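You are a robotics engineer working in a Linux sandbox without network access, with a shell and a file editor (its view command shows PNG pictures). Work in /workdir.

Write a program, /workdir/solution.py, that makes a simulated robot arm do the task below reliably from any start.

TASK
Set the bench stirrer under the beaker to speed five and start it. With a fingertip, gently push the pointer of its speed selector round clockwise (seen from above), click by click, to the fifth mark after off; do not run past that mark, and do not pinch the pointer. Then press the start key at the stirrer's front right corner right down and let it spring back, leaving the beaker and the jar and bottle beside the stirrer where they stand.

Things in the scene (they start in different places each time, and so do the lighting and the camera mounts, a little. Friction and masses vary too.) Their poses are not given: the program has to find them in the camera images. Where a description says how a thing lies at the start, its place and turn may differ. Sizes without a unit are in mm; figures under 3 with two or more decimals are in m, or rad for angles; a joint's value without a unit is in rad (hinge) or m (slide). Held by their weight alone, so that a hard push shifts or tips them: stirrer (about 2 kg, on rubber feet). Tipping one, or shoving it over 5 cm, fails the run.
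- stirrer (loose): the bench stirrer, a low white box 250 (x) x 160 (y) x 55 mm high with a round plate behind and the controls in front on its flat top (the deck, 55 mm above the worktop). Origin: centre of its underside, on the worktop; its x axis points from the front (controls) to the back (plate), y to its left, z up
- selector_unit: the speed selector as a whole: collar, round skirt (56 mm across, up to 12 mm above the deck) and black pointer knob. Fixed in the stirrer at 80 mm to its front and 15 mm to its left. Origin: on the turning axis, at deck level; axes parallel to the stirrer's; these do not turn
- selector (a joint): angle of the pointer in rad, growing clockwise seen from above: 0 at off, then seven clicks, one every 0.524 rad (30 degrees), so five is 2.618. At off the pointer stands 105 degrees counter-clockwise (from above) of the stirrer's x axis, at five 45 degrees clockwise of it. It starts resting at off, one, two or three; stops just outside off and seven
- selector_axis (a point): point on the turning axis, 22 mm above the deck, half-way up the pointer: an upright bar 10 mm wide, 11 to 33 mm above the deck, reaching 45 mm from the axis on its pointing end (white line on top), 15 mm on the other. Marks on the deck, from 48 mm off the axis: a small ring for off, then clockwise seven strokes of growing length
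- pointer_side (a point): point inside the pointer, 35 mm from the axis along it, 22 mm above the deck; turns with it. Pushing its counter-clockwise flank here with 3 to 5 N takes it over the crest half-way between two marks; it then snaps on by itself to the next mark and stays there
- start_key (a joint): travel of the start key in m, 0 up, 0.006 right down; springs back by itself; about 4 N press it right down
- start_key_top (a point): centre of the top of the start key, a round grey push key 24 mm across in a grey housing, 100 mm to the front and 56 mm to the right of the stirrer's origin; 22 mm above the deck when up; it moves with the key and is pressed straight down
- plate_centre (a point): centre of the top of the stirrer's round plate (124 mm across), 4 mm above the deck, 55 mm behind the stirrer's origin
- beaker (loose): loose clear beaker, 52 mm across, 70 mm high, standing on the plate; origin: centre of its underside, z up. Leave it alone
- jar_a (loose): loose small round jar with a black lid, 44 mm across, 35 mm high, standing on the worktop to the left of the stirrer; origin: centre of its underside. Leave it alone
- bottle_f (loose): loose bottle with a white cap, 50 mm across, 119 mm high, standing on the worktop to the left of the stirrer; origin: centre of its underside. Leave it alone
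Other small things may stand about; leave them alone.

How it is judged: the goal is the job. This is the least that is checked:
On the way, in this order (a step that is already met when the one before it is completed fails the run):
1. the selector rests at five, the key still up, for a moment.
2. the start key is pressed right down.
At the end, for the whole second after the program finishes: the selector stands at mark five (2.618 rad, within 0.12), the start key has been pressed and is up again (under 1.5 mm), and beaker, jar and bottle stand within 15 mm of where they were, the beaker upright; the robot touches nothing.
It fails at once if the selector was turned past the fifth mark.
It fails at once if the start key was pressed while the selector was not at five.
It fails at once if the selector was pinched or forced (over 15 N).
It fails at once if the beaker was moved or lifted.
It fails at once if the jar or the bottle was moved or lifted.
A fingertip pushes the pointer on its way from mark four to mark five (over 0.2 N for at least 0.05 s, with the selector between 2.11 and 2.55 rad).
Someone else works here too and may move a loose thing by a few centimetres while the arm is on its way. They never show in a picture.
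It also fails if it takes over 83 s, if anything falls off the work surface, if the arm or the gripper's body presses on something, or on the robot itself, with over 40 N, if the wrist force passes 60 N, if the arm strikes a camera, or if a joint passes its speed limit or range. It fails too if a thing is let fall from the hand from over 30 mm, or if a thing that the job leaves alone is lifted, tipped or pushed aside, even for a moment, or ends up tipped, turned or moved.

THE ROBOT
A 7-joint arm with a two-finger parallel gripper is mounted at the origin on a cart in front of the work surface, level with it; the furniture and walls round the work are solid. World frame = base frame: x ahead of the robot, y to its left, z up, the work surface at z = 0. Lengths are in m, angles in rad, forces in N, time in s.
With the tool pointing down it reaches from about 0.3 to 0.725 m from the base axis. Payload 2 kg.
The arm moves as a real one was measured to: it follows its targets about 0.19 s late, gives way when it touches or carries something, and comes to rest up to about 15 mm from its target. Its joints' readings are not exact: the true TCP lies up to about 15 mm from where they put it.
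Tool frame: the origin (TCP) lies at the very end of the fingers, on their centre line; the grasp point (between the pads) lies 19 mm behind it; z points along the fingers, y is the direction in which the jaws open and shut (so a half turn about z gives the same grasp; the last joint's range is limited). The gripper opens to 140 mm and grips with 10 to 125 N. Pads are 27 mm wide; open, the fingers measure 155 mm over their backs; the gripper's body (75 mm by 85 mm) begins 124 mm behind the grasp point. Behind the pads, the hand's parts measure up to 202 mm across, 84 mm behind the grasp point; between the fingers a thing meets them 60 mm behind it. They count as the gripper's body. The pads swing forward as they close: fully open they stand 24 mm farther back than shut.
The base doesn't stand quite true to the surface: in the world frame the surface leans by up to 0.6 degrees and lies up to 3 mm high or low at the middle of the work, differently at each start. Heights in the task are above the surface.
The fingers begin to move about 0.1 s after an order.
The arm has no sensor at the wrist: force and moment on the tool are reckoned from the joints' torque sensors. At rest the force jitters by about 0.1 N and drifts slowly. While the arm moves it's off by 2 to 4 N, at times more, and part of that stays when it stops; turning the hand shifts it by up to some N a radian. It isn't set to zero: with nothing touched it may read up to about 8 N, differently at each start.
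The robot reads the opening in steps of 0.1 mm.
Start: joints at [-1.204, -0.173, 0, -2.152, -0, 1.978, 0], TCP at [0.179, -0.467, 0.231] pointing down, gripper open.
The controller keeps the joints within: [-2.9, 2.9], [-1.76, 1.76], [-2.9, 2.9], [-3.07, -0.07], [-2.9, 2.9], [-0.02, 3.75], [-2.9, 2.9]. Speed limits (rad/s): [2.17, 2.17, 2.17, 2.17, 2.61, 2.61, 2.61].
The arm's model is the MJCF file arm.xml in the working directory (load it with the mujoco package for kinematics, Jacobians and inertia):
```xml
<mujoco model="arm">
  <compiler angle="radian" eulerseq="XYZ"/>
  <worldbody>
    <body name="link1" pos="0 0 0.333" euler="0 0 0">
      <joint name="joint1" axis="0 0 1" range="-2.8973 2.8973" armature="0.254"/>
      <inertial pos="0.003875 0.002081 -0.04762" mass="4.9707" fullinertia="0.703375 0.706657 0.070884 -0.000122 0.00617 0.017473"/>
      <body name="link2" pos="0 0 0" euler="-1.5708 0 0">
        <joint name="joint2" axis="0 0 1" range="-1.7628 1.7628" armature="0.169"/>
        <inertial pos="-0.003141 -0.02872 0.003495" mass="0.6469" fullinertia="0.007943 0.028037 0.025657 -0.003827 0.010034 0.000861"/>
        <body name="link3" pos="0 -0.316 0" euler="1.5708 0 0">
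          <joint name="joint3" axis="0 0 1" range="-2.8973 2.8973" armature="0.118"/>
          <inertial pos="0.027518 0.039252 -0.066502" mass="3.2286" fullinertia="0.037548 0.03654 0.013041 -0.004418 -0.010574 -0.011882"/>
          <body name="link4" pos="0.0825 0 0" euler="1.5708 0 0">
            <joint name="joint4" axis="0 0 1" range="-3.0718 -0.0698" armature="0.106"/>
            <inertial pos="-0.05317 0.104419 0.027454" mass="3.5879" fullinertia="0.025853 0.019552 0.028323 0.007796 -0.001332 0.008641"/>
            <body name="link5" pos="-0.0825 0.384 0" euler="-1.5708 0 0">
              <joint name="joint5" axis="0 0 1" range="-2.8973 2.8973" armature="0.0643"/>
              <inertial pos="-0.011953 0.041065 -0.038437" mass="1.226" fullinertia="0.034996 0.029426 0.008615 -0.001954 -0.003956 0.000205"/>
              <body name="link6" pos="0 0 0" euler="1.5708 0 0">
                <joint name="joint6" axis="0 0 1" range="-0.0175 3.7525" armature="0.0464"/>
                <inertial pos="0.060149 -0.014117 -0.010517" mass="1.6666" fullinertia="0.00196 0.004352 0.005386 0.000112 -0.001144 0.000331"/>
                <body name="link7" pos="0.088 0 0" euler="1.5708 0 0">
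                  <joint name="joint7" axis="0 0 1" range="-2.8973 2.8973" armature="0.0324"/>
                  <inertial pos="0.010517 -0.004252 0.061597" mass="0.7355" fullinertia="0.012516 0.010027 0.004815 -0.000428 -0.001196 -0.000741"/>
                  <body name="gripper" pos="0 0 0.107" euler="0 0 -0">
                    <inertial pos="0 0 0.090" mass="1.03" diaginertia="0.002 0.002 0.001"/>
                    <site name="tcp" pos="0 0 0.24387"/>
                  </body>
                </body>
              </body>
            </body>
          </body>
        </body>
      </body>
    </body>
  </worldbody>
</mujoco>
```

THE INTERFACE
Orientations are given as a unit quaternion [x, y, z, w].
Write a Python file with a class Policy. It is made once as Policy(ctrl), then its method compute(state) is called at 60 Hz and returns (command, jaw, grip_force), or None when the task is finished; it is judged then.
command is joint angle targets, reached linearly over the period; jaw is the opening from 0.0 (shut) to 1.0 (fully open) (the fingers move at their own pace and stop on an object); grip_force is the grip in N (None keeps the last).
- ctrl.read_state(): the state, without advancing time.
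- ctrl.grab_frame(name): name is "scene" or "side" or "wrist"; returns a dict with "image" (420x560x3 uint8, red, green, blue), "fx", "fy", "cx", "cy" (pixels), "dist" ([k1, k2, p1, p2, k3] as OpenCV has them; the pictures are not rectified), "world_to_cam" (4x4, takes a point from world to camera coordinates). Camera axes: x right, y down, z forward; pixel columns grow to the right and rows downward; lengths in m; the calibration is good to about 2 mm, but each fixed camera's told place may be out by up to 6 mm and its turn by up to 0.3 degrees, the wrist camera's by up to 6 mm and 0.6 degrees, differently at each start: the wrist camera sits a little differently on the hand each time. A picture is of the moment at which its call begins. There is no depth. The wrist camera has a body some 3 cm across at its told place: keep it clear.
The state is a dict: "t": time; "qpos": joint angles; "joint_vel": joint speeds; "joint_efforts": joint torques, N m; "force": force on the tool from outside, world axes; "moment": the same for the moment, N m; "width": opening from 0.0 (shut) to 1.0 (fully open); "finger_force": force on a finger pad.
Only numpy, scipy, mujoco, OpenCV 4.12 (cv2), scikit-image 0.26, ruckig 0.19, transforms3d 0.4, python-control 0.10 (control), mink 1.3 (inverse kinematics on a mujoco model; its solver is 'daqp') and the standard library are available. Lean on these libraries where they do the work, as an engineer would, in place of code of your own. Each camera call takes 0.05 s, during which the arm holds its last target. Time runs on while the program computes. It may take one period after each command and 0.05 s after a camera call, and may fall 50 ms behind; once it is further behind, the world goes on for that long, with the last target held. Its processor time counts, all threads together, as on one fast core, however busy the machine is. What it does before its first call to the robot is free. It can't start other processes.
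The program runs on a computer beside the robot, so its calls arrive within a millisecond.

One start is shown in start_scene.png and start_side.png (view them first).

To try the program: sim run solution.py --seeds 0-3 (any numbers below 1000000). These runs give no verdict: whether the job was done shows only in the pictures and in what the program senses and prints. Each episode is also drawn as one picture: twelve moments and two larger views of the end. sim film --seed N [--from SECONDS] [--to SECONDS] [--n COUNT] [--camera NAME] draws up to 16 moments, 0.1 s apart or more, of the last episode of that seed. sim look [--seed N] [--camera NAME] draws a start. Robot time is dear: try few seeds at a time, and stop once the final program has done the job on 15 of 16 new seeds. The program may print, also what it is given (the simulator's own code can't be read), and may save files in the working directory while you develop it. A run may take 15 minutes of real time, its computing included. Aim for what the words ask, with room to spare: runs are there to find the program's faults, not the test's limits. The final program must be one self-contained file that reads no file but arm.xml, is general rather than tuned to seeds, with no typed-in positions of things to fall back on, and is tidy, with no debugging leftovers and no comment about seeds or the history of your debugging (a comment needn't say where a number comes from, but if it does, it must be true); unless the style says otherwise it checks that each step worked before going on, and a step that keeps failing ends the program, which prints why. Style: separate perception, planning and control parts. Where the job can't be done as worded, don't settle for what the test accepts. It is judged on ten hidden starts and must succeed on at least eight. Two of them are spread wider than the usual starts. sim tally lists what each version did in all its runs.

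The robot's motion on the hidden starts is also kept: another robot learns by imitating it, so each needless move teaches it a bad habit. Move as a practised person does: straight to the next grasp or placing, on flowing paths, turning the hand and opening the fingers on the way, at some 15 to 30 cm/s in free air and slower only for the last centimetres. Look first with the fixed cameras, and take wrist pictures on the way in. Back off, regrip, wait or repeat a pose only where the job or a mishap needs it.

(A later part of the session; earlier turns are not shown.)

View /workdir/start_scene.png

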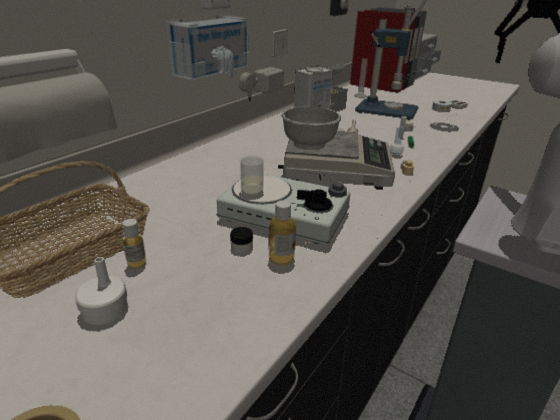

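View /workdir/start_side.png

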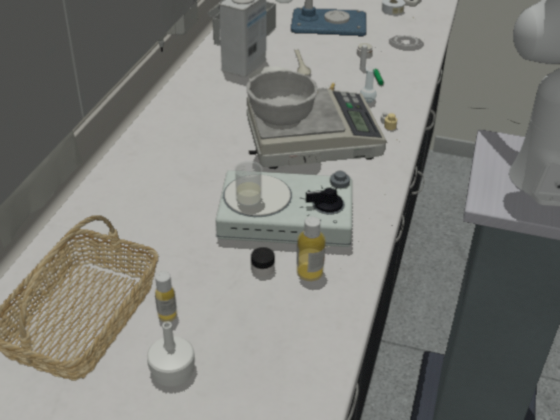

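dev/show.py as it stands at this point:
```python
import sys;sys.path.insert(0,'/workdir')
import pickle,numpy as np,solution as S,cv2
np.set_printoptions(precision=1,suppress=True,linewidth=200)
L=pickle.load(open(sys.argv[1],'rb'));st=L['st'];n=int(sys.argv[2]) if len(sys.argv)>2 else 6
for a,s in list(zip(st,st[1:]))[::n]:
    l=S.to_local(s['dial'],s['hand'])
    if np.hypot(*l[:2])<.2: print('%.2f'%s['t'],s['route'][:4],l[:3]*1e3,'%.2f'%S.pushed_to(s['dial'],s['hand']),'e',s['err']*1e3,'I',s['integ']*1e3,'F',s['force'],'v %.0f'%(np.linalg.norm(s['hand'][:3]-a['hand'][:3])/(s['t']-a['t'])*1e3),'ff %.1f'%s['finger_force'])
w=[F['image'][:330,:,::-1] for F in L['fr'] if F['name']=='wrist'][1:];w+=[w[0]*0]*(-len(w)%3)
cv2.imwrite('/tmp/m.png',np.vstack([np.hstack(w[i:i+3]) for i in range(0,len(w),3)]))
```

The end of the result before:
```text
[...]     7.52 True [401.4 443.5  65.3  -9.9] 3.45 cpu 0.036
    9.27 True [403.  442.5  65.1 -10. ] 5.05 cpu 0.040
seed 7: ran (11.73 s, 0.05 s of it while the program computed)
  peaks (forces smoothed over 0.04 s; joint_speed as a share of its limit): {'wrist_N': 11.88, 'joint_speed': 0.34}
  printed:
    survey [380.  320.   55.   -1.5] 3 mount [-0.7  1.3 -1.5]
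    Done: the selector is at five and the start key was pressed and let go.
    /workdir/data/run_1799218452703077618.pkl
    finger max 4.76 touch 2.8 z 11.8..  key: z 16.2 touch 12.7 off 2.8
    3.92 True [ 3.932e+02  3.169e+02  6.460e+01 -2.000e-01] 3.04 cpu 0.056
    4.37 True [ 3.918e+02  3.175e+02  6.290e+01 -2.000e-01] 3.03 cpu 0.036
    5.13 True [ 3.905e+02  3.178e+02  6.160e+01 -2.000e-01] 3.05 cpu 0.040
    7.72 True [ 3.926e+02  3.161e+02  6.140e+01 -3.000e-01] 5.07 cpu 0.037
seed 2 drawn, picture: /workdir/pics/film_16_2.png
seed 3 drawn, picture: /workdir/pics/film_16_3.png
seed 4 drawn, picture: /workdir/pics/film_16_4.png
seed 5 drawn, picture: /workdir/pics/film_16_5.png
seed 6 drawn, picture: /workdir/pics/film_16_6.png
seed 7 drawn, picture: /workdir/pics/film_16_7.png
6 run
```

```bash
cd /workdir; python dev/show.py data/run_1799218452703077618.pkl 5; python dev/show.py data/run_1799218434224473641.pkl 6 | sed -n '12,$p'
```

View /workdir/pics/film_16_7.png

```text
3.05 Turn [  30.2 -176.3  160.4] 6.33 e [ 5.4  0.4 -0.3] I [0.8 1.8 2.1] F [-1.3 -1.1 -1. ] v 274 ff 0.0
3.13 Turn [  29.3 -153.7  158.2] 6.31 e [ 5.4  0.7 -0.8] I [1.4 1.9 2.1] F [-3.8 -0.  -0.7] v 273 ff 0.0
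3.22 Turn [  28.5 -131.4  155.9] 6.28 e [ 5.4  1.1 -1.1] I [2.1 2.  2. ] F [-3.7 -0.   0.7] v 268 ff 0.0
3.30 Turn [  28.  -109.4  153.3] 6.24 e [ 5.2  1.5 -1.1] I [2.7 2.2 1.8] F [-3.4 -1.2  1.6] v 264 ff 0.0
3.38 Turn [ 27.5 -87.9 150.6] 6.18 e [ 4.8  1.8 -1. ] I [3.3 2.4 1.7] F [-3.9 -1.7  0.3] v 259 ff 0.0
3.47 Turn [ 27.2 -66.9 147.9] 6.10 e [ 4.4  2.1 -0.8] I [3.9 2.6 1.6] F [-2.5 -3.3  1.1] v 250 ff 0.0
3.55 Turn [ 26.9 -46.8 145.3] 5.96 e [ 4.   2.2 -0.5] I [4.5 2.9 1.5] F [-5.1  0.2 -0.1] v 238 ff 0.0
3.63 Turn [ 26.6 -27.8 142.8] 5.75 e [ 3.6  2.3 -0.3] I [5.1 3.3 1.4] F [-4.8  0.8 -2.3] v 225 ff 0.0
3.72 Turn [ 26.4 -10.2 140.3] 5.35 e [3.1 2.3 0.2] I [5.6 3.7 1.4] F [-3.6 -2.8 -0.9] v 205 ff 0.0
3.80 Turn [ 26.5   5.4 136.9] 4.62 e [2.5 1.9 0.4] I [6.2 4.1 1.5] F [-2.7 -2.7 -2.1] v 181 ff 0.0
3.88 Turn [ 26.8  18.4 132. ] 3.65 e [1.7 1.6 0.1] I [6.7 4.5 1.6] F [-4.2  0.8 -0.4] v 159 ff 0.0
4.02 Turn [ 15.2  35.3 109.9] 1.99 e [ 0.4  1.  -0. ] I [6.9 4.9 1.5] F [-2.9 -0.3 -0.8] v 139 ff 0.0
4.10 Turn [ 15.7  39.9 100. ] 1.80 e [-0.2  0.9 -1.7] I [7.  5.2 1.4] F [-3.4 -0.3  1. ] v 127 ff 0.0
4.18 Turn [17.2 42.3 90.3] 1.78 e [-1.7 -0.5 -0.3] I [6.6 5.2 1.1] F [-4.1 -1.7  0.4] v 117 ff 0.0
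4.27 Turn [19.2 43.4 81.3] 1.83 e [-3.2 -2.1 -0.6] I [6.  4.9 1. ] F [-3.4 -2.3 -0.7] v 109 ff 0.0
4.35 Turn [21.3 43.5 73.3] 1.92 e [-2.4 -2.8  0.1] I [5.6 4.4 0.9] F [-4.  -1.1  0.5] v 95 ff 0.0
4.48 Turn [26.6 41.4 64. ] 2.20 e [ 0.6 -2.3  0.4] I [5.6 3.8 1. ] F [-1.7 -1.6 -1.3] v 85 ff 0.0
4.57 Turn [28.9 40.2 57.5] 2.33 e [ 0.9 -2.  -2.4] I [5.8 3.3 0.9] F [-5.3 -0.2  1.8] v 86 ff 0.0
4.65 Turn [30.7 39.4 50.3] 2.41 e [-0.8 -1.3 -1.7] I [5.7 2.8 0.4] F [-2.3  1.3  0. ] v 94 ff 0.0
4.73 Turn [31.1 39.1 42. ] 2.44 e [-1.9 -0.7 -1.9] I [ 5.4  2.6 -0.1] F [-3.7 -2.5  1.2] v 101 ff 0.0
4.82 Turn [30.7 38.7 33.9] 2.44 e [-2.1 -0.  -0.5] I [ 4.8  2.5 -0.4] F [-2.7 -0.8  2.7] v 95 ff 0.0
4.90 Turn [30.  38.1 27. ] 2.45 e [-1.5  0.5  0.9] I [ 4.2  2.6 -0.2] F [-4.6 -2.3 -0.5] v 75 ff 0.0
4.98 Turn [29.6 37.8 22. ] 2.46 e [-1.   0.9  1.8] I [3.9 2.8 0.2] F [-4.2 -1.2  0.3] v 52 ff 0.0
5.07 Turn [29.7 37.5 19. ] 2.46 e [-0.4  0.4  0.7] I [3.6 3.1 0.6] F [-4.8 -1.3  0.9] v 27 ff 0.0
5.20 Turn [33.1 35.6 19. ] 2.59 e [ 1.  -1.1 -0.8] I [3.8 3.  0.6] F [-5.3 -0.4 -0.4] v 9 ff 0.0
5.28 Turn [35.5 33.1 19.1] 2.73 e [ 1.1 -1.2 -0.8] I [4.1 2.6 0.3] F [-5.6 -1.  -0.1] v 47 ff 0.0
5.37 Turn [38.6 29.7 19.1] 2.92 e [ 0.8 -0.8 -0.9] I [4.5 2.2 0. ] F [-4.6 -0.2 -1. ] v 58 ff 0.0
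5.45 Turn [41.6 26.1 19. ] 3.11 e [-0.4  0.3 -0.9] I [ 4.5  2.2 -0.3] F [-4.1  2.2 -0.5] v 51 ff 1.4
5.53 Turn [43.2 23.9 18.8] 3.20 e [-1.  -0.6 -1.6] I [ 4.3  2.1 -0.7] F [-5.   3.2  2.5] v 23 ff 1.2
5.62 Turn [44.2 22.9 18.8] 3.22 e [-0.6 -2.8 -1.8] I [ 4.1  1.7 -1.1] F [-4.3  0.7  2.7] v 16 ff 1.1
5.70 Turn [45.5 21.6 18.4] 3.25 e [-0.5 -4.8 -1.4] I [ 4.   1.1 -1.4] F [-3.7  3.1  3.2] v 28 ff 1.2
5.78 Turn [47.3 18.8 17.4] 3.36 e [-1.2 -5.6 -0.4] I [ 3.9  0.4 -1.5] F [-2.9  3.1  3.5] v 50 ff 1.0
5.87 Turn [49.4 14.3 15.9] 3.55 e [-2.4 -4.6  1.1] I [ 3.6 -0.2 -1.4] F [-1.5  1.6  1.5] v 69 ff 0.7
5.95 Turn [51.   8.4 14. ] 3.79 e [-3.4 -2.3  3. ] I [ 3.2 -0.6 -1.1] F [-3.2 -1.2 -0.2] v 82 ff 0.1
6.03 Turn [51.4  1.8 12. ] 4.07 e [-3.4  0.6  5. ] I [ 2.8 -0.7 -0.6] F [-2.2 -1.8  0.3] v 78 ff 0.1
6.12 Turn [51.6 -1.2 12.1] 4.17 e [-3.6  0.1  4.9] I [ 2.4 -0.6 -0.1] F [-0.9  0.9 -1.5] v 18 ff 1.0
6.20 Turn [51.4 -1.4 13.1] 4.17 e [-3.4 -1.3  3.9] I [ 2.  -0.7  0.4] F [-1.9  2.9 -1.4] v 12 ff 0.6
6.28 Turn [51.1 -1.6 13.8] 4.18 e [-3.2 -1.2  3.2] I [ 1.6 -0.9  0.9] F [-1.6  0.9  0.1] v 9 ff 0.7
6.37 Turn [51.1 -2.  14.3] 4.18 e [-3.2 -1.8  2.7] I [ 1.1 -1.1  1.3] F [-2.   2.3 -0.5] v 7 ff 0.9
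6.45 Turn [51.3 -2.7 14.2] 4.19 e [-3.6 -2.9  2.8] I [ 0.7 -1.4  1.7] F [1.1 1.5 0.3] v 10 ff 1.3
6.53 Turn [51.4 -3.7 14.3] 4.22 e [-3.9 -3.7  2.7] I [ 0.2 -1.8  2. ] F [ 1.2  2.5 -0.9] v 15 ff 1.3
6.62 Turn [51.3 -5.4 14.3] 4.28 e [-4.1 -3.7  2.7] I [-0.2 -2.2  2.3] F [1.3 2.7 1. ] v 25 ff 1.3
6.70 Turn [50.9 -8.  14.3] 4.38 e [-4.1 -2.9  2.7] I [-0.7 -2.6  2.6] F [ 1.2  3.5 -2.7] v 35 ff 1.1
6.78 Turn [ 50.1 -10.9  14.5] 4.51 e [-3.8 -1.7  2.5] I [-1.2 -2.9  2.9] F [ 0.   1.1 -2. ] v 33 ff 0.8
6.87 Turn [ 49.1 -12.9  14.9] 4.62 e [-2.8 -0.2  2.1] I [-1.7 -3.   3.3] F [ 0.6  0.8 -0.1] v 24 ff 0.4
6.95 KeyR [ 47.9 -13.8  15.5] 4.69 e [-1.7  0.8  1.5] I [-2.2 -2.9  3.7] F [-1.6 -1.3  0.4] v 17 ff 0.2
7.03 KeyR [ 47.1 -14.4  16. ] 4.74 e [-0.9  1.4  1. ] I [-2.6 -2.5  4.1] F [-2.1  0.4 -0.3] v 11 ff 0.0
7.12 KeyR [ 46.8 -14.6  16.3] 4.76 e [-0.5  1.6  0.7] I [-2.8 -2.   4.4] F [-1.  -1.2  0.5] v 5 ff 0.0
7.20 KeyR [ 46.9 -14.5  16.8] 4.75 e [-0.7  1.6  0.3] I [-3.  -1.4  4.5] F [-1.8  0.3  0.8] v 8 ff 0.0
7.28 KeyR [ 47.5 -14.1  18.2] 4.72 e [-0.9  2.1  1. ] I [-3.3 -0.9  4.7] F [-1.  -0.5 -0.7] v 27 ff 0.0
7.37 KeyR [ 48.4 -13.1  21.8] 4.64 e [-1.4  2.7  3.3] I [-3.5 -0.4  5.1] F [-2.5  0.6 -0.5] v 59 ff 0.0
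7.45 KeyR [ 48.7 -11.9  28.7] 4.58 e [-1.4  2.5  5.2] I [-3.7 -0.1  5.7] F [-0.5  0.8 -1.5] v 99 ff 0.0
7.53 KeyR [ 48.2 -10.9  38.3] 4.55 e [-0.9  1.8  4.8] I [-3.8  0.1  6.3] F [-0.3 -1.5 -0.7] v 126 ff 0.0
7.62 KeyR [ 46.5 -11.6  48.6] 4.63 e [-1.4  0.3  3. ] I [-4.   0.3  6.9] F [-0.4  0.7  1.3] v 125 ff 0.0
7.70 KeyR [ 43.4 -13.7  57.6] 4.83 e [-4.  -2.7 -0.7] I [-4.5  0.1  7.1] F [-2.3  1.4  2. ] v 110 ff 0.0
7.83 KeyR [ 31.4 -19.1  64.7] 5.65 e [-5.1 -5.8 -3.7] I [-4.9 -0.4  6.8] F [-1.   0.1 -1. ] v 123 ff 0.0
7.92 KeyR [ 21.7 -26.3  64.5] 6.39 e [-4.7 -7.2 -2.4] I [-5.3 -0.9  6.5] F [-1.8  1.1 -0.2] v 160 ff 0.0
8.00 KeyR [ 11.1 -35.3  62.8] 6.94 e [ 0.2 -3.5 -0.7] I [-5.4 -1.5  6.4] F [-1.7 -0.4 -0.9] v 169 ff 0.0
8.08 KeyR [  1.9 -44.9  61.5] 7.20 e [ 2.4 -1.7  0.3] I [-5.1 -2.   6.4] F [-2.6  1.8 -1. ] v 152 ff 0.0
8.17 KeyR [ -5.6 -53.7  61. ] 7.32 e [ 3.1 -1.   0. ] I [-4.4 -2.3  6.4] F [-1.7 -2.  -0.9] v 132 ff 0.0
8.25 KeyR [-12.7 -61.7  60.2] 7.41 e [ 2.5 -0.3 -1. ] I [-3.8 -2.4  6.3] F [-2.6 -0.7 -0.8] v 127 ff 0.0
8.33 KeyR [-18.7 -68.   57.8] 7.47 e [ 1.6 -0.4 -2.3] I [-3.3 -2.5  5.9] F [-0.5 -0.2  1.9] v 96 ff 0.0
8.42 KeyR [-22.4 -71.4  53. ] 7.50 e [ 2.4  0.4 -4.7] I [-3.  -2.5  5.3] F [-2.7 -0.3  0.7] v 82 ff 0.0
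8.50 KeyR [-24.7 -73.   46.7] 7.53 e [ 4.7  2.  -4.9] I [-2.6 -2.4  4.8] F [-2.4 -1.1  0.6] v 81 ff 0.0
8.58 KeyR [-26.1 -73.9  40.9] 7.54 e [ 6.1  2.9 -4.4] I [-2.2 -2.1  4.4] F [-1.5 -1.1  1.1] v 66 ff 0.0
8.67 KeyR [-26.1 -74.   36.2] 7.54 e [ 6.1  2.9 -3.4] I [-1.6 -1.9  4. ] F [-2.4 -0.9 -0.1] v 50 ff 0.0
8.75 KeyR [-25.3 -73.4  32.8] 7.54 e [ 5.3  2.4 -3.1] I [-1.1 -1.6  3.7] F [-1.1 -0.3 -0.5] v 39 ff 0.0
8.83 KeyR [-24.5 -72.9  30. ] 7.53 e [ 4.5  1.9 -2.6] I [-0.5 -1.4  3.4] F [-1.3  0.9 -1.7] v 32 ff 0.0
8.92 KeyR [-24.  -72.6  27.8] 7.52 e [ 4.   1.5 -2.5] I [-0.  -1.2  3.1] F [-0.6  0.4 -1.2] v 25 ff 0.0
9.00 KeyR [-23.6 -72.3  26. ] 7.52 e [ 3.6  1.2 -2.5] I [ 0.5 -1.   2.8] F [-1.5  1.8  0.1] v 21 ff 0.0
9.08 KeyR [-23.1 -72.   24.3] 7.51 e [ 3.1  0.9 -2.7] I [ 1.  -0.8  2.3] F [-1.4  1.9 -0.5] v 21 ff 0.0
9.17 KeyR [-22.7 -71.7  22.6] 7.51 e [ 2.7  0.7 -2.8] I [ 1.5 -0.7  1.9] F [-2.2  1.   1.1] v 23 ff 0.6
9.25 KeyR [-22.7 -71.7  20.9] 7.50 e [ 2.7  0.7 -3. ] I [ 1.9 -0.6  1.4] F [-3.1  0.2  1.3] v 19 ff 0.9
9.33 KeyR [-22.6 -71.7  19.5] 7.50 e [ 2.6  0.7 -3.5] I [ 2.4 -0.5  0.9] F [-3.3 -0.7  1.5] v 16 ff 1.2
9.42 KeyR [-22.6 -71.7  18.2] 7.50 e [ 2.6  0.6 -4. ] I [ 2.7 -0.4  0.4] F [-3.8 -0.2  2.9] v 16 ff 1.5
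9.50 KeyR [-22.6 -71.6  16.6] 7.50 e [ 2.6  0.6 -4.3] I [ 3.1 -0.3 -0.2] F [-5.1  1.2  6.4] v 20 ff 2.3
9.58 KeyR [-22.5 -71.6  16.3] 7.50 e [ 2.5  0.6 -5.9] I [ 3.4 -0.3 -0.8] F [-7.4  0.3 12. ] v 1 ff 5.4
9.67 Rout [-22.5 -71.6  16.3] 7.50 e [ 0. -0.  0.] I [ 3.4 -0.2  0. ] F [-7.4  0.  12.5] v 0 ff 5.3
9.75 Rout [-22.3 -71.5  16.7] 7.50 e [-0.1 -0.1 -0.4] I [ 3.4 -0.3 -0.1] F [-7.1 -0.1  5.4] v 5 ff 1.8
9.83 Rout [-22.4 -71.6  16.7] 7.50 e [-0.  -0.  -0.4] I [ 3.4 -0.3 -0.2] F [-5.9  0.   4.4] v 0 ff 1.8
9.92 Rout [-22.3 -71.4  17.2] 7.50 e [-0.2 -0.1  0.3] I [ 3.4 -0.3 -0.2] F [-6.1 -0.6  4.3] v 11 ff 1.7
10.00 Rout [-22.3 -71.5  18.9] 7.50 e [-0.2 -0.1  3.1] I [ 3.3 -0.3  0.3] F [-3.8  0.5  3.3] v 32 ff 1.3
10.08 Rout [-22.2 -71.4  23.3] 7.50 e [-0.2 -0.2  6.8] I [ 3.3 -0.3  0.9] F [-3.5  0.1 -1.8] v 69 ff 0.0
10.17 Rout [-20.5 -70.2  31. ] 7.48 e [-2.  -1.4  8.2] I [ 3.2 -0.4  1.6] F [-1.3 -0.1 -2.2] v 108 ff 0.0
10.25 Rout [-18.9 -69.2  40.1] 7.46 e [-3.6 -2.4  6.9] I [ 2.9 -0.6  2.2] F [-1.7  0.2  0.1] v 110 ff 0.0
10.33 Rout [-18.3 -68.7  47.8] 7.45 e [-4.2 -2.8  3.3] I [ 2.5 -0.8  2.6] F [-0.4 -1.8 -0.1] v 78 ff 0.0
10.42 Rout [-18.5 -68.9  52.3] 7.45 e [-4.  -2.7 -0.3] I [ 2.  -1.2  2.8] F [-1.8  0.7  0.1] v 40 ff 0.0
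4.42 Turn [-6.9 55.7 95.2] 0.71 e [ 0.5  1.3 -0.9] I [7.9 5.  2.1] F [-2.8  2.9 -0.6] v 122 ff 0.0
4.52 Turn [-4.2 57.2 83.6] 0.82 e [-1.6 -0.2 -0.5] I [7.5 5.2 1.8] F [-3.4  2.9  0.5] v 115 ff 0.0
4.62 Turn [ 2.6 55.3 68.8] 1.14 e [-2.4 -3.6  0.7] I [6.9 4.7 1.8] F [-1.1  2.4 -2. ] v 407 ff 0.0
4.77 Turn [ 5.9 52.2 60.2] 1.33 e [-2.  -3.7  0.6] I [6.5 4.1 2. ] F [-0.8  1.4 -3.3] v 93 ff 0.0
4.87 Turn [ 7.6 49.5 51.6] 1.46 e [-2.4 -1.4 -1.5] I [6.1 3.5 1.6] F [-1.   1.3 -1.5] v 90 ff 0.0
4.97 Turn [ 7.4 48.1 42.7] 1.49 e [-2.4  0.  -2.1] I [5.4 3.4 1.1] F [-2.3  1.6 -1.9] v 90 ff 0.0
5.07 Turn [ 6.8 47.4 34.2] 1.48 e [-2.3  0.9 -0.7] I [4.8 3.6 0.8] F [-2.5  1.4 -1.7] v 81 ff 0.0
5.17 Turn [ 6.5 47.1 27.2] 1.47 e [-2.   1.2  0.2] I [4.1 4.  0.7] F [-1.7  1.8 -1.7] v 63 ff 0.0
5.27 Turn [ 6.5 47.1 22. ] 1.47 e [-1.8  1.1  0.1] I [3.4 4.4 0.8] F [-2.4  1.1 -2.2] v 43 ff 0.0
5.37 Turn [ 8.2 47.3 18.3] 1.50 e [ 1.2 -0.7 -0.7] I [3.  4.5 0.7] F [-3.6  3.7 -0.7] v 85 ff 0.0
5.52 Turn [10.  46.3 17.3] 1.57 e [ 3.7 -1.1  0.2] I [3.8 4.2 0.6] F [-3.3  3.5 -1.8] v 29 ff 0.0
5.62 Turn [13.8 43.8 17.3] 1.78 e [4.4 0.1 0.2] I [4.6 4.1 0.6] F [-2.4  1.7 -1.3] v 56 ff 0.0
5.72 Turn [19.5 41.3 17.7] 2.07 e [ 2.4  1.3 -0.5] I [5.3 4.3 0.6] F [-3.7  2.4 -2.1] v 56 ff 1.5
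5.82 Turn [22.8 40.  17.4] 2.20 e [ 2.3  0.6 -0.4] I [6.  4.7 0.5] F [-5.   2.2  0. ] v 25 ff 1.1
5.92 Turn [24.9 39.3 17.4] 2.25 e [ 3.5 -1.3 -0.4] I [6.8 4.6 0.4] F [-5.9  4.7 -0.9] v 24 ff 1.1
6.02 Turn [27.8 37.6 17.4] 2.37 e [ 3.8 -2.5 -0.4] I [7.5 4.2 0.3] F [-3.9  3.8 -2.4] v 42 ff 0.9
6.12 Turn [32.4 34.2 17.2] 2.62 e [ 2.5 -1.9 -0.2] I [8.1 3.7 0.2] F [-2.9  2.5 -0.6] v 67 ff 0.4
6.22 Turn [38.4 29.1 16.9] 2.95 e [-0.3  0.2  0.1] I [8.4 3.5 0.2] F [ 0.8  1.8 -1. ] v 82 ff 0.0
6.32 Turn [42.8 24.8 16.6] 3.18 e [-2.   1.2  0.4] I [7.9 3.9 0.3] F [-0.4  2.9 -1.9] v 40 ff 1.1
6.47 Turn [43.9 22.7 16.7] 3.22 e [-1.6 -2.7  0.4] I [7.3 3.5 0.4] F [-3.2  3.8 -3.2] v 16 ff 0.9
6.57 Turn [45.5 21.  16.6] 3.27 e [-1.8 -5.8  0.5] I [7.  2.8 0.5] F [-2.1  4.5 -2.4] v 29 ff 1.0
6.67 Turn [47.8 17.7 15.9] 3.40 e [-2.9 -5.8  1.1] I [6.7 2.  0.6] F [-1.4  3.3 -1.7] v 51 ff 0.8
6.77 Turn [50.8 12.3 14.7] 3.61 e [-4.2 -4.4  2.3] I [6.3 1.4 0.8] F [ 1.4  2.4 -2.1] v 70 ff 0.3
6.87 Turn [53.2  5.4 13.3] 3.88 e [-5.6 -1.6  3.7] I [5.7 1.1 1.2] F [-0.   2.6 -1.4] v 74 ff 0.0
6.97 Turn [54.1  0.3 12.9] 4.07 e [-6.3 -0.4  4.1] I [5.  1.  1.6] F [-0.1  2.8 -2. ] v 24 ff 1.1
7.07 Turn [53.9 -0.1 13.7] 4.07 e [-6.2 -1.2  3.3] I [4.3 0.9 2. ] F [-0.1  1.3 -3.6] v 10 ff 0.6
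7.17 Turn [53.5 -0.4 14.5] 4.08 e [-5.9 -1.4  2.5] I [3.6 0.7 2.3] F [ 0.7  2.3 -1.8] v 8 ff 0.7
7.27 Turn [53.2 -0.8 15.1] 4.08 e [-6.  -3.   1.9] I [2.9 0.5 2.6] F [-0.2  2.9 -2. ] v 7 ff 0.9
7.37 Turn [53.1 -1.5 15.4] 4.09 e [-6.4 -4.4  1.6] I [2.3 0.1 2.8] F [ 2.7  5.5 -3.8] v 10 ff 1.2
7.47 Turn [53.2 -3.1 15.4] 4.14 e [-6.9 -4.8  1.6] I [ 1.6 -0.4  2.9] F [ 1.6  3.8 -3.8] v 21 ff 1.3
7.57 Turn [52.9 -5.8 15.4] 4.24 e [-6.9 -4.2  1.6] I [ 1.  -0.8  3.1] F [ 0.5  2.9 -2.8] v 32 ff 1.2
7.67 Turn [51.9 -9.1 15.5] 4.39 e [-6.2 -2.7  1.5] I [ 0.3 -1.2  3.3] F [ 2.7  1.5 -4.5] v 34 ff 0.9
7.77 Turn [ 50.5 -11.5  15.7] 4.52 e [-4.4 -0.8  1.3] I [-0.5 -1.4  3.4] F [ 0.6  1.4 -2.4] v 24 ff 0.5
7.87 KeyR [ 49.1 -12.8  16. ] 4.61 e [-2.8  0.2  1. ] I [-1.2 -1.4  3.7] F [ 0.8  0.6 -2.3] v 16 ff 0.2
7.97 KeyR [ 48.2 -13.6  15.9] 4.67 e [-1.9  0.9  1.1] I [-1.9 -1.2  4. ] F [ 0.5 -0.2 -1.7] v 9 ff 0.0
8.07 KeyR [ 47.9 -13.9  15.8] 4.69 e [-1.5  1.1  1.2] I [-2.5 -0.8  4.4] F [ 0.9  0.9 -1.3] v 1 ff 0.0
8.17 KeyR [ 48.2 -13.6  16.7] 4.67 e [-1.6  1.4  1.3] I [-3.  -0.4  4.9] F [ 0.5 -0.1 -2.5] v 20 ff 0.0
8.27 KeyR [ 49.  -12.3  20.6] 4.59 e [-1.8  1.9  3. ] I [-3.5  0.   5.4] F [-1.7 -0.6 -3.4] v 59 ff 0.0
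8.37 KeyR [ 49.1 -10.8  28.9] 4.52 e [-1.6  1.6  4.9] I [-3.7  0.3  6.1] F [-0.4  1.  -2.3] v 102 ff 0.0
8.47 KeyR [ 48.1 -10.1  41. ] 4.52 e [-0.7  0.9  3.9] I [-3.9  0.5  6.8] F [ 0.8  0.3 -2.5] v 127 ff 0.0
8.57 KeyR [ 45.7 -11.4  53.3] 4.65 e [-2.9 -1.3  0.8] I [-4.3  0.4  7.4] F [-0.5  0.5 -2.1] v 121 ff 0.0
8.72 KeyR [ 36.  -18.2  64. ] 5.35 e [-7.1 -4.  -3.8] I [-5.   0.1  7.2] F [ 0.8  0.3 -2.4] v 123 ff 0.0
8.82 KeyR [ 25.1 -28.4  64.4] 6.20 e [-6.2 -3.2 -2.6] I [-5.6 -0.3  6.9] F [ 0.4  0.7 -1.8] v 167 ff 0.0
8.92 KeyR [ 12.4 -40.2  62.9] 6.83 e [-0.6  0.6 -0.8] I [-6.2 -0.4  6.5] F [ 1.3  0.1 -2.8] v 172 ff 0.0
9.02 KeyR [  1.1 -50.9  61.9] 7.15 e [ 2.6  1.7 -0.2] I [-5.8  0.1  6.4] F [-1.8 -0.7 -1.4] v 138 ff 0.0
9.12 KeyR [ -7.7 -59.   61.4] 7.31 e [ 2.3  0.9 -1. ] I [-5.1  0.5  6.3] F [ 0.4  0.9 -0.7] v 109 ff 0.0
9.22 KeyR [-14.8 -65.7  59. ] 7.40 e [ 0.2 -0.3 -1.6] I [-4.6  0.5  5.7] F [-0.  -0.2 -1.4] v 97 ff 0.0
9.32 KeyR [-20.  -70.5  53. ] 7.46 e [-0.  -0.5 -3.3] I [-4.8  0.3  5. ] F [-1.4  0.6 -1. ] v 92 ff 0.0
9.42 KeyR [-23.2 -73.6  44.9] 7.49 e [ 3.6  2.  -3.1] I [-4.4  0.5  4.3] F [-0.3 -0.4 -2. ] v 90 ff 0.0
9.52 KeyR [-25.2 -75.4  38.2] 7.51 e [ 5.9  3.5 -2.6] I [-3.8  0.8  4. ] F [-0.7 -1.  -2.3] v 56 ff 0.0
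9.62 KeyR [-25.1 -75.4  34.1] 7.51 e [ 5.8  3.4 -2.6] I [-3.1  1.2  3.7] F [-1.   1.3 -0.6] v 35 ff 0.0
9.72 KeyR [-24.1 -74.4  31.2] 7.50 e [ 4.6  2.7 -2.9] I [-2.5  1.6  3.4] F [ 0.9  1.  -0.3] v 31 ff 0.0
9.82 KeyR [-23.4 -73.8  28.4] 7.49 e [ 3.8  2.2 -2.7] I [-1.9  1.9  3. ] F [-1.2  1.  -1.7] v 28 ff 0.0
9.92 KeyR [-22.9 -73.3  25.9] 7.49 e [ 3.3  1.8 -2.4] I [-1.3  2.2  2.6] F [-0.5 -0.4 -4.2] v 25 ff 0.0
10.02 KeyR [-22.5 -73.   23.5] 7.48 e [ 2.8  1.5 -2.2] I [-0.7  2.6  2.1] F [-0.7  0.3 -1.9] v 24 ff 0.0
10.12 KeyR [-22.2 -72.7  21.2] 7.48 e [ 2.5  1.3 -2.2] I [-0.1  2.9  1.6] F [ 0.7 -0.2 -2.4] v 22 ff 0.7
10.22 KeyR [-22.2 -72.6  19.6] 7.48 e [ 2.4  1.2 -2.8] I [0.4 3.1 1.1] F [-0.3 -0.  -0.6] v 14 ff 1.0
10.32 KeyR [-22.2 -72.6  18.2] 7.48 e [ 2.4  1.2 -3.7] I [0.8 3.4 0.5] F [-0.4 -0.1 -0.3] v 14 ff 1.3
10.42 KeyR [-22.1 -72.6  16.6] 7.48 e [ 2.3  1.2 -4.3] I [ 1.2  3.6 -0.2] F [-1.4 -0.1  1.4] v 19 ff 1.7
10.52 KeyR [-22.  -72.5  15.3] 7.48 e [ 2.2  1.1 -5.3] I [ 1.6  3.7 -0.9] F [-5.3 -1.2  7.8] v 2 ff 5.1
10.62 Rout [-22.  -72.5  15.3] 7.48 e [0. 0. 0.] I [1.7 3.8 0. ] F [-4.9 -1.4  7.4] v 0 ff 5.2
10.72 Rout [-21.9 -72.4  15.8] 7.48 e [-0.1 -0.1 -0.5] I [ 1.6  3.8 -0.1] F [-2.5 -0.1  1.5] v 3 ff 1.9
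10.82 Rout [-21.9 -72.4  15.8] 7.48 e [-0.1 -0.1 -0.3] I [ 1.6  3.7 -0.3] F [-2.6 -0.8  0.8] v 4 ff 1.9
10.92 Rout [-21.5 -72.   17.1] 7.47 e [-0.5 -0.4  1.6] I [ 1.5  3.6 -0. ] F [-1.6 -2.3 -0.5] v 23 ff 1.5
11.02 Rout [-20.8 -71.3  21.5] 7.47 e [-1.4 -0.9  5.8] I [1.3 3.5 0.7] F [-0.7 -1.7 -1.2] v 62 ff 0.5
11.12 Rout [-19.2 -69.8  30. ] 7.45 e [-3.2 -2.1  8.2] I [1.1 3.3 1.5] F [-0.7  1.6 -1.5] v 102 ff 0.0
11.22 Rout [-18.4 -69.   40.8] 7.44 e [-4.2 -2.8  6.7] I [0.7 3.1 2.2] F [ 0.1  1.1 -0.5] v 105 ff 0.0
11.32 Rout [-18.4 -69.   49.4] 7.44 e [-4.1 -2.8  2.3] I [0.2 2.8 2.7] F [-1.2 -2.3 -0.8] v 67 ff 0.0
```

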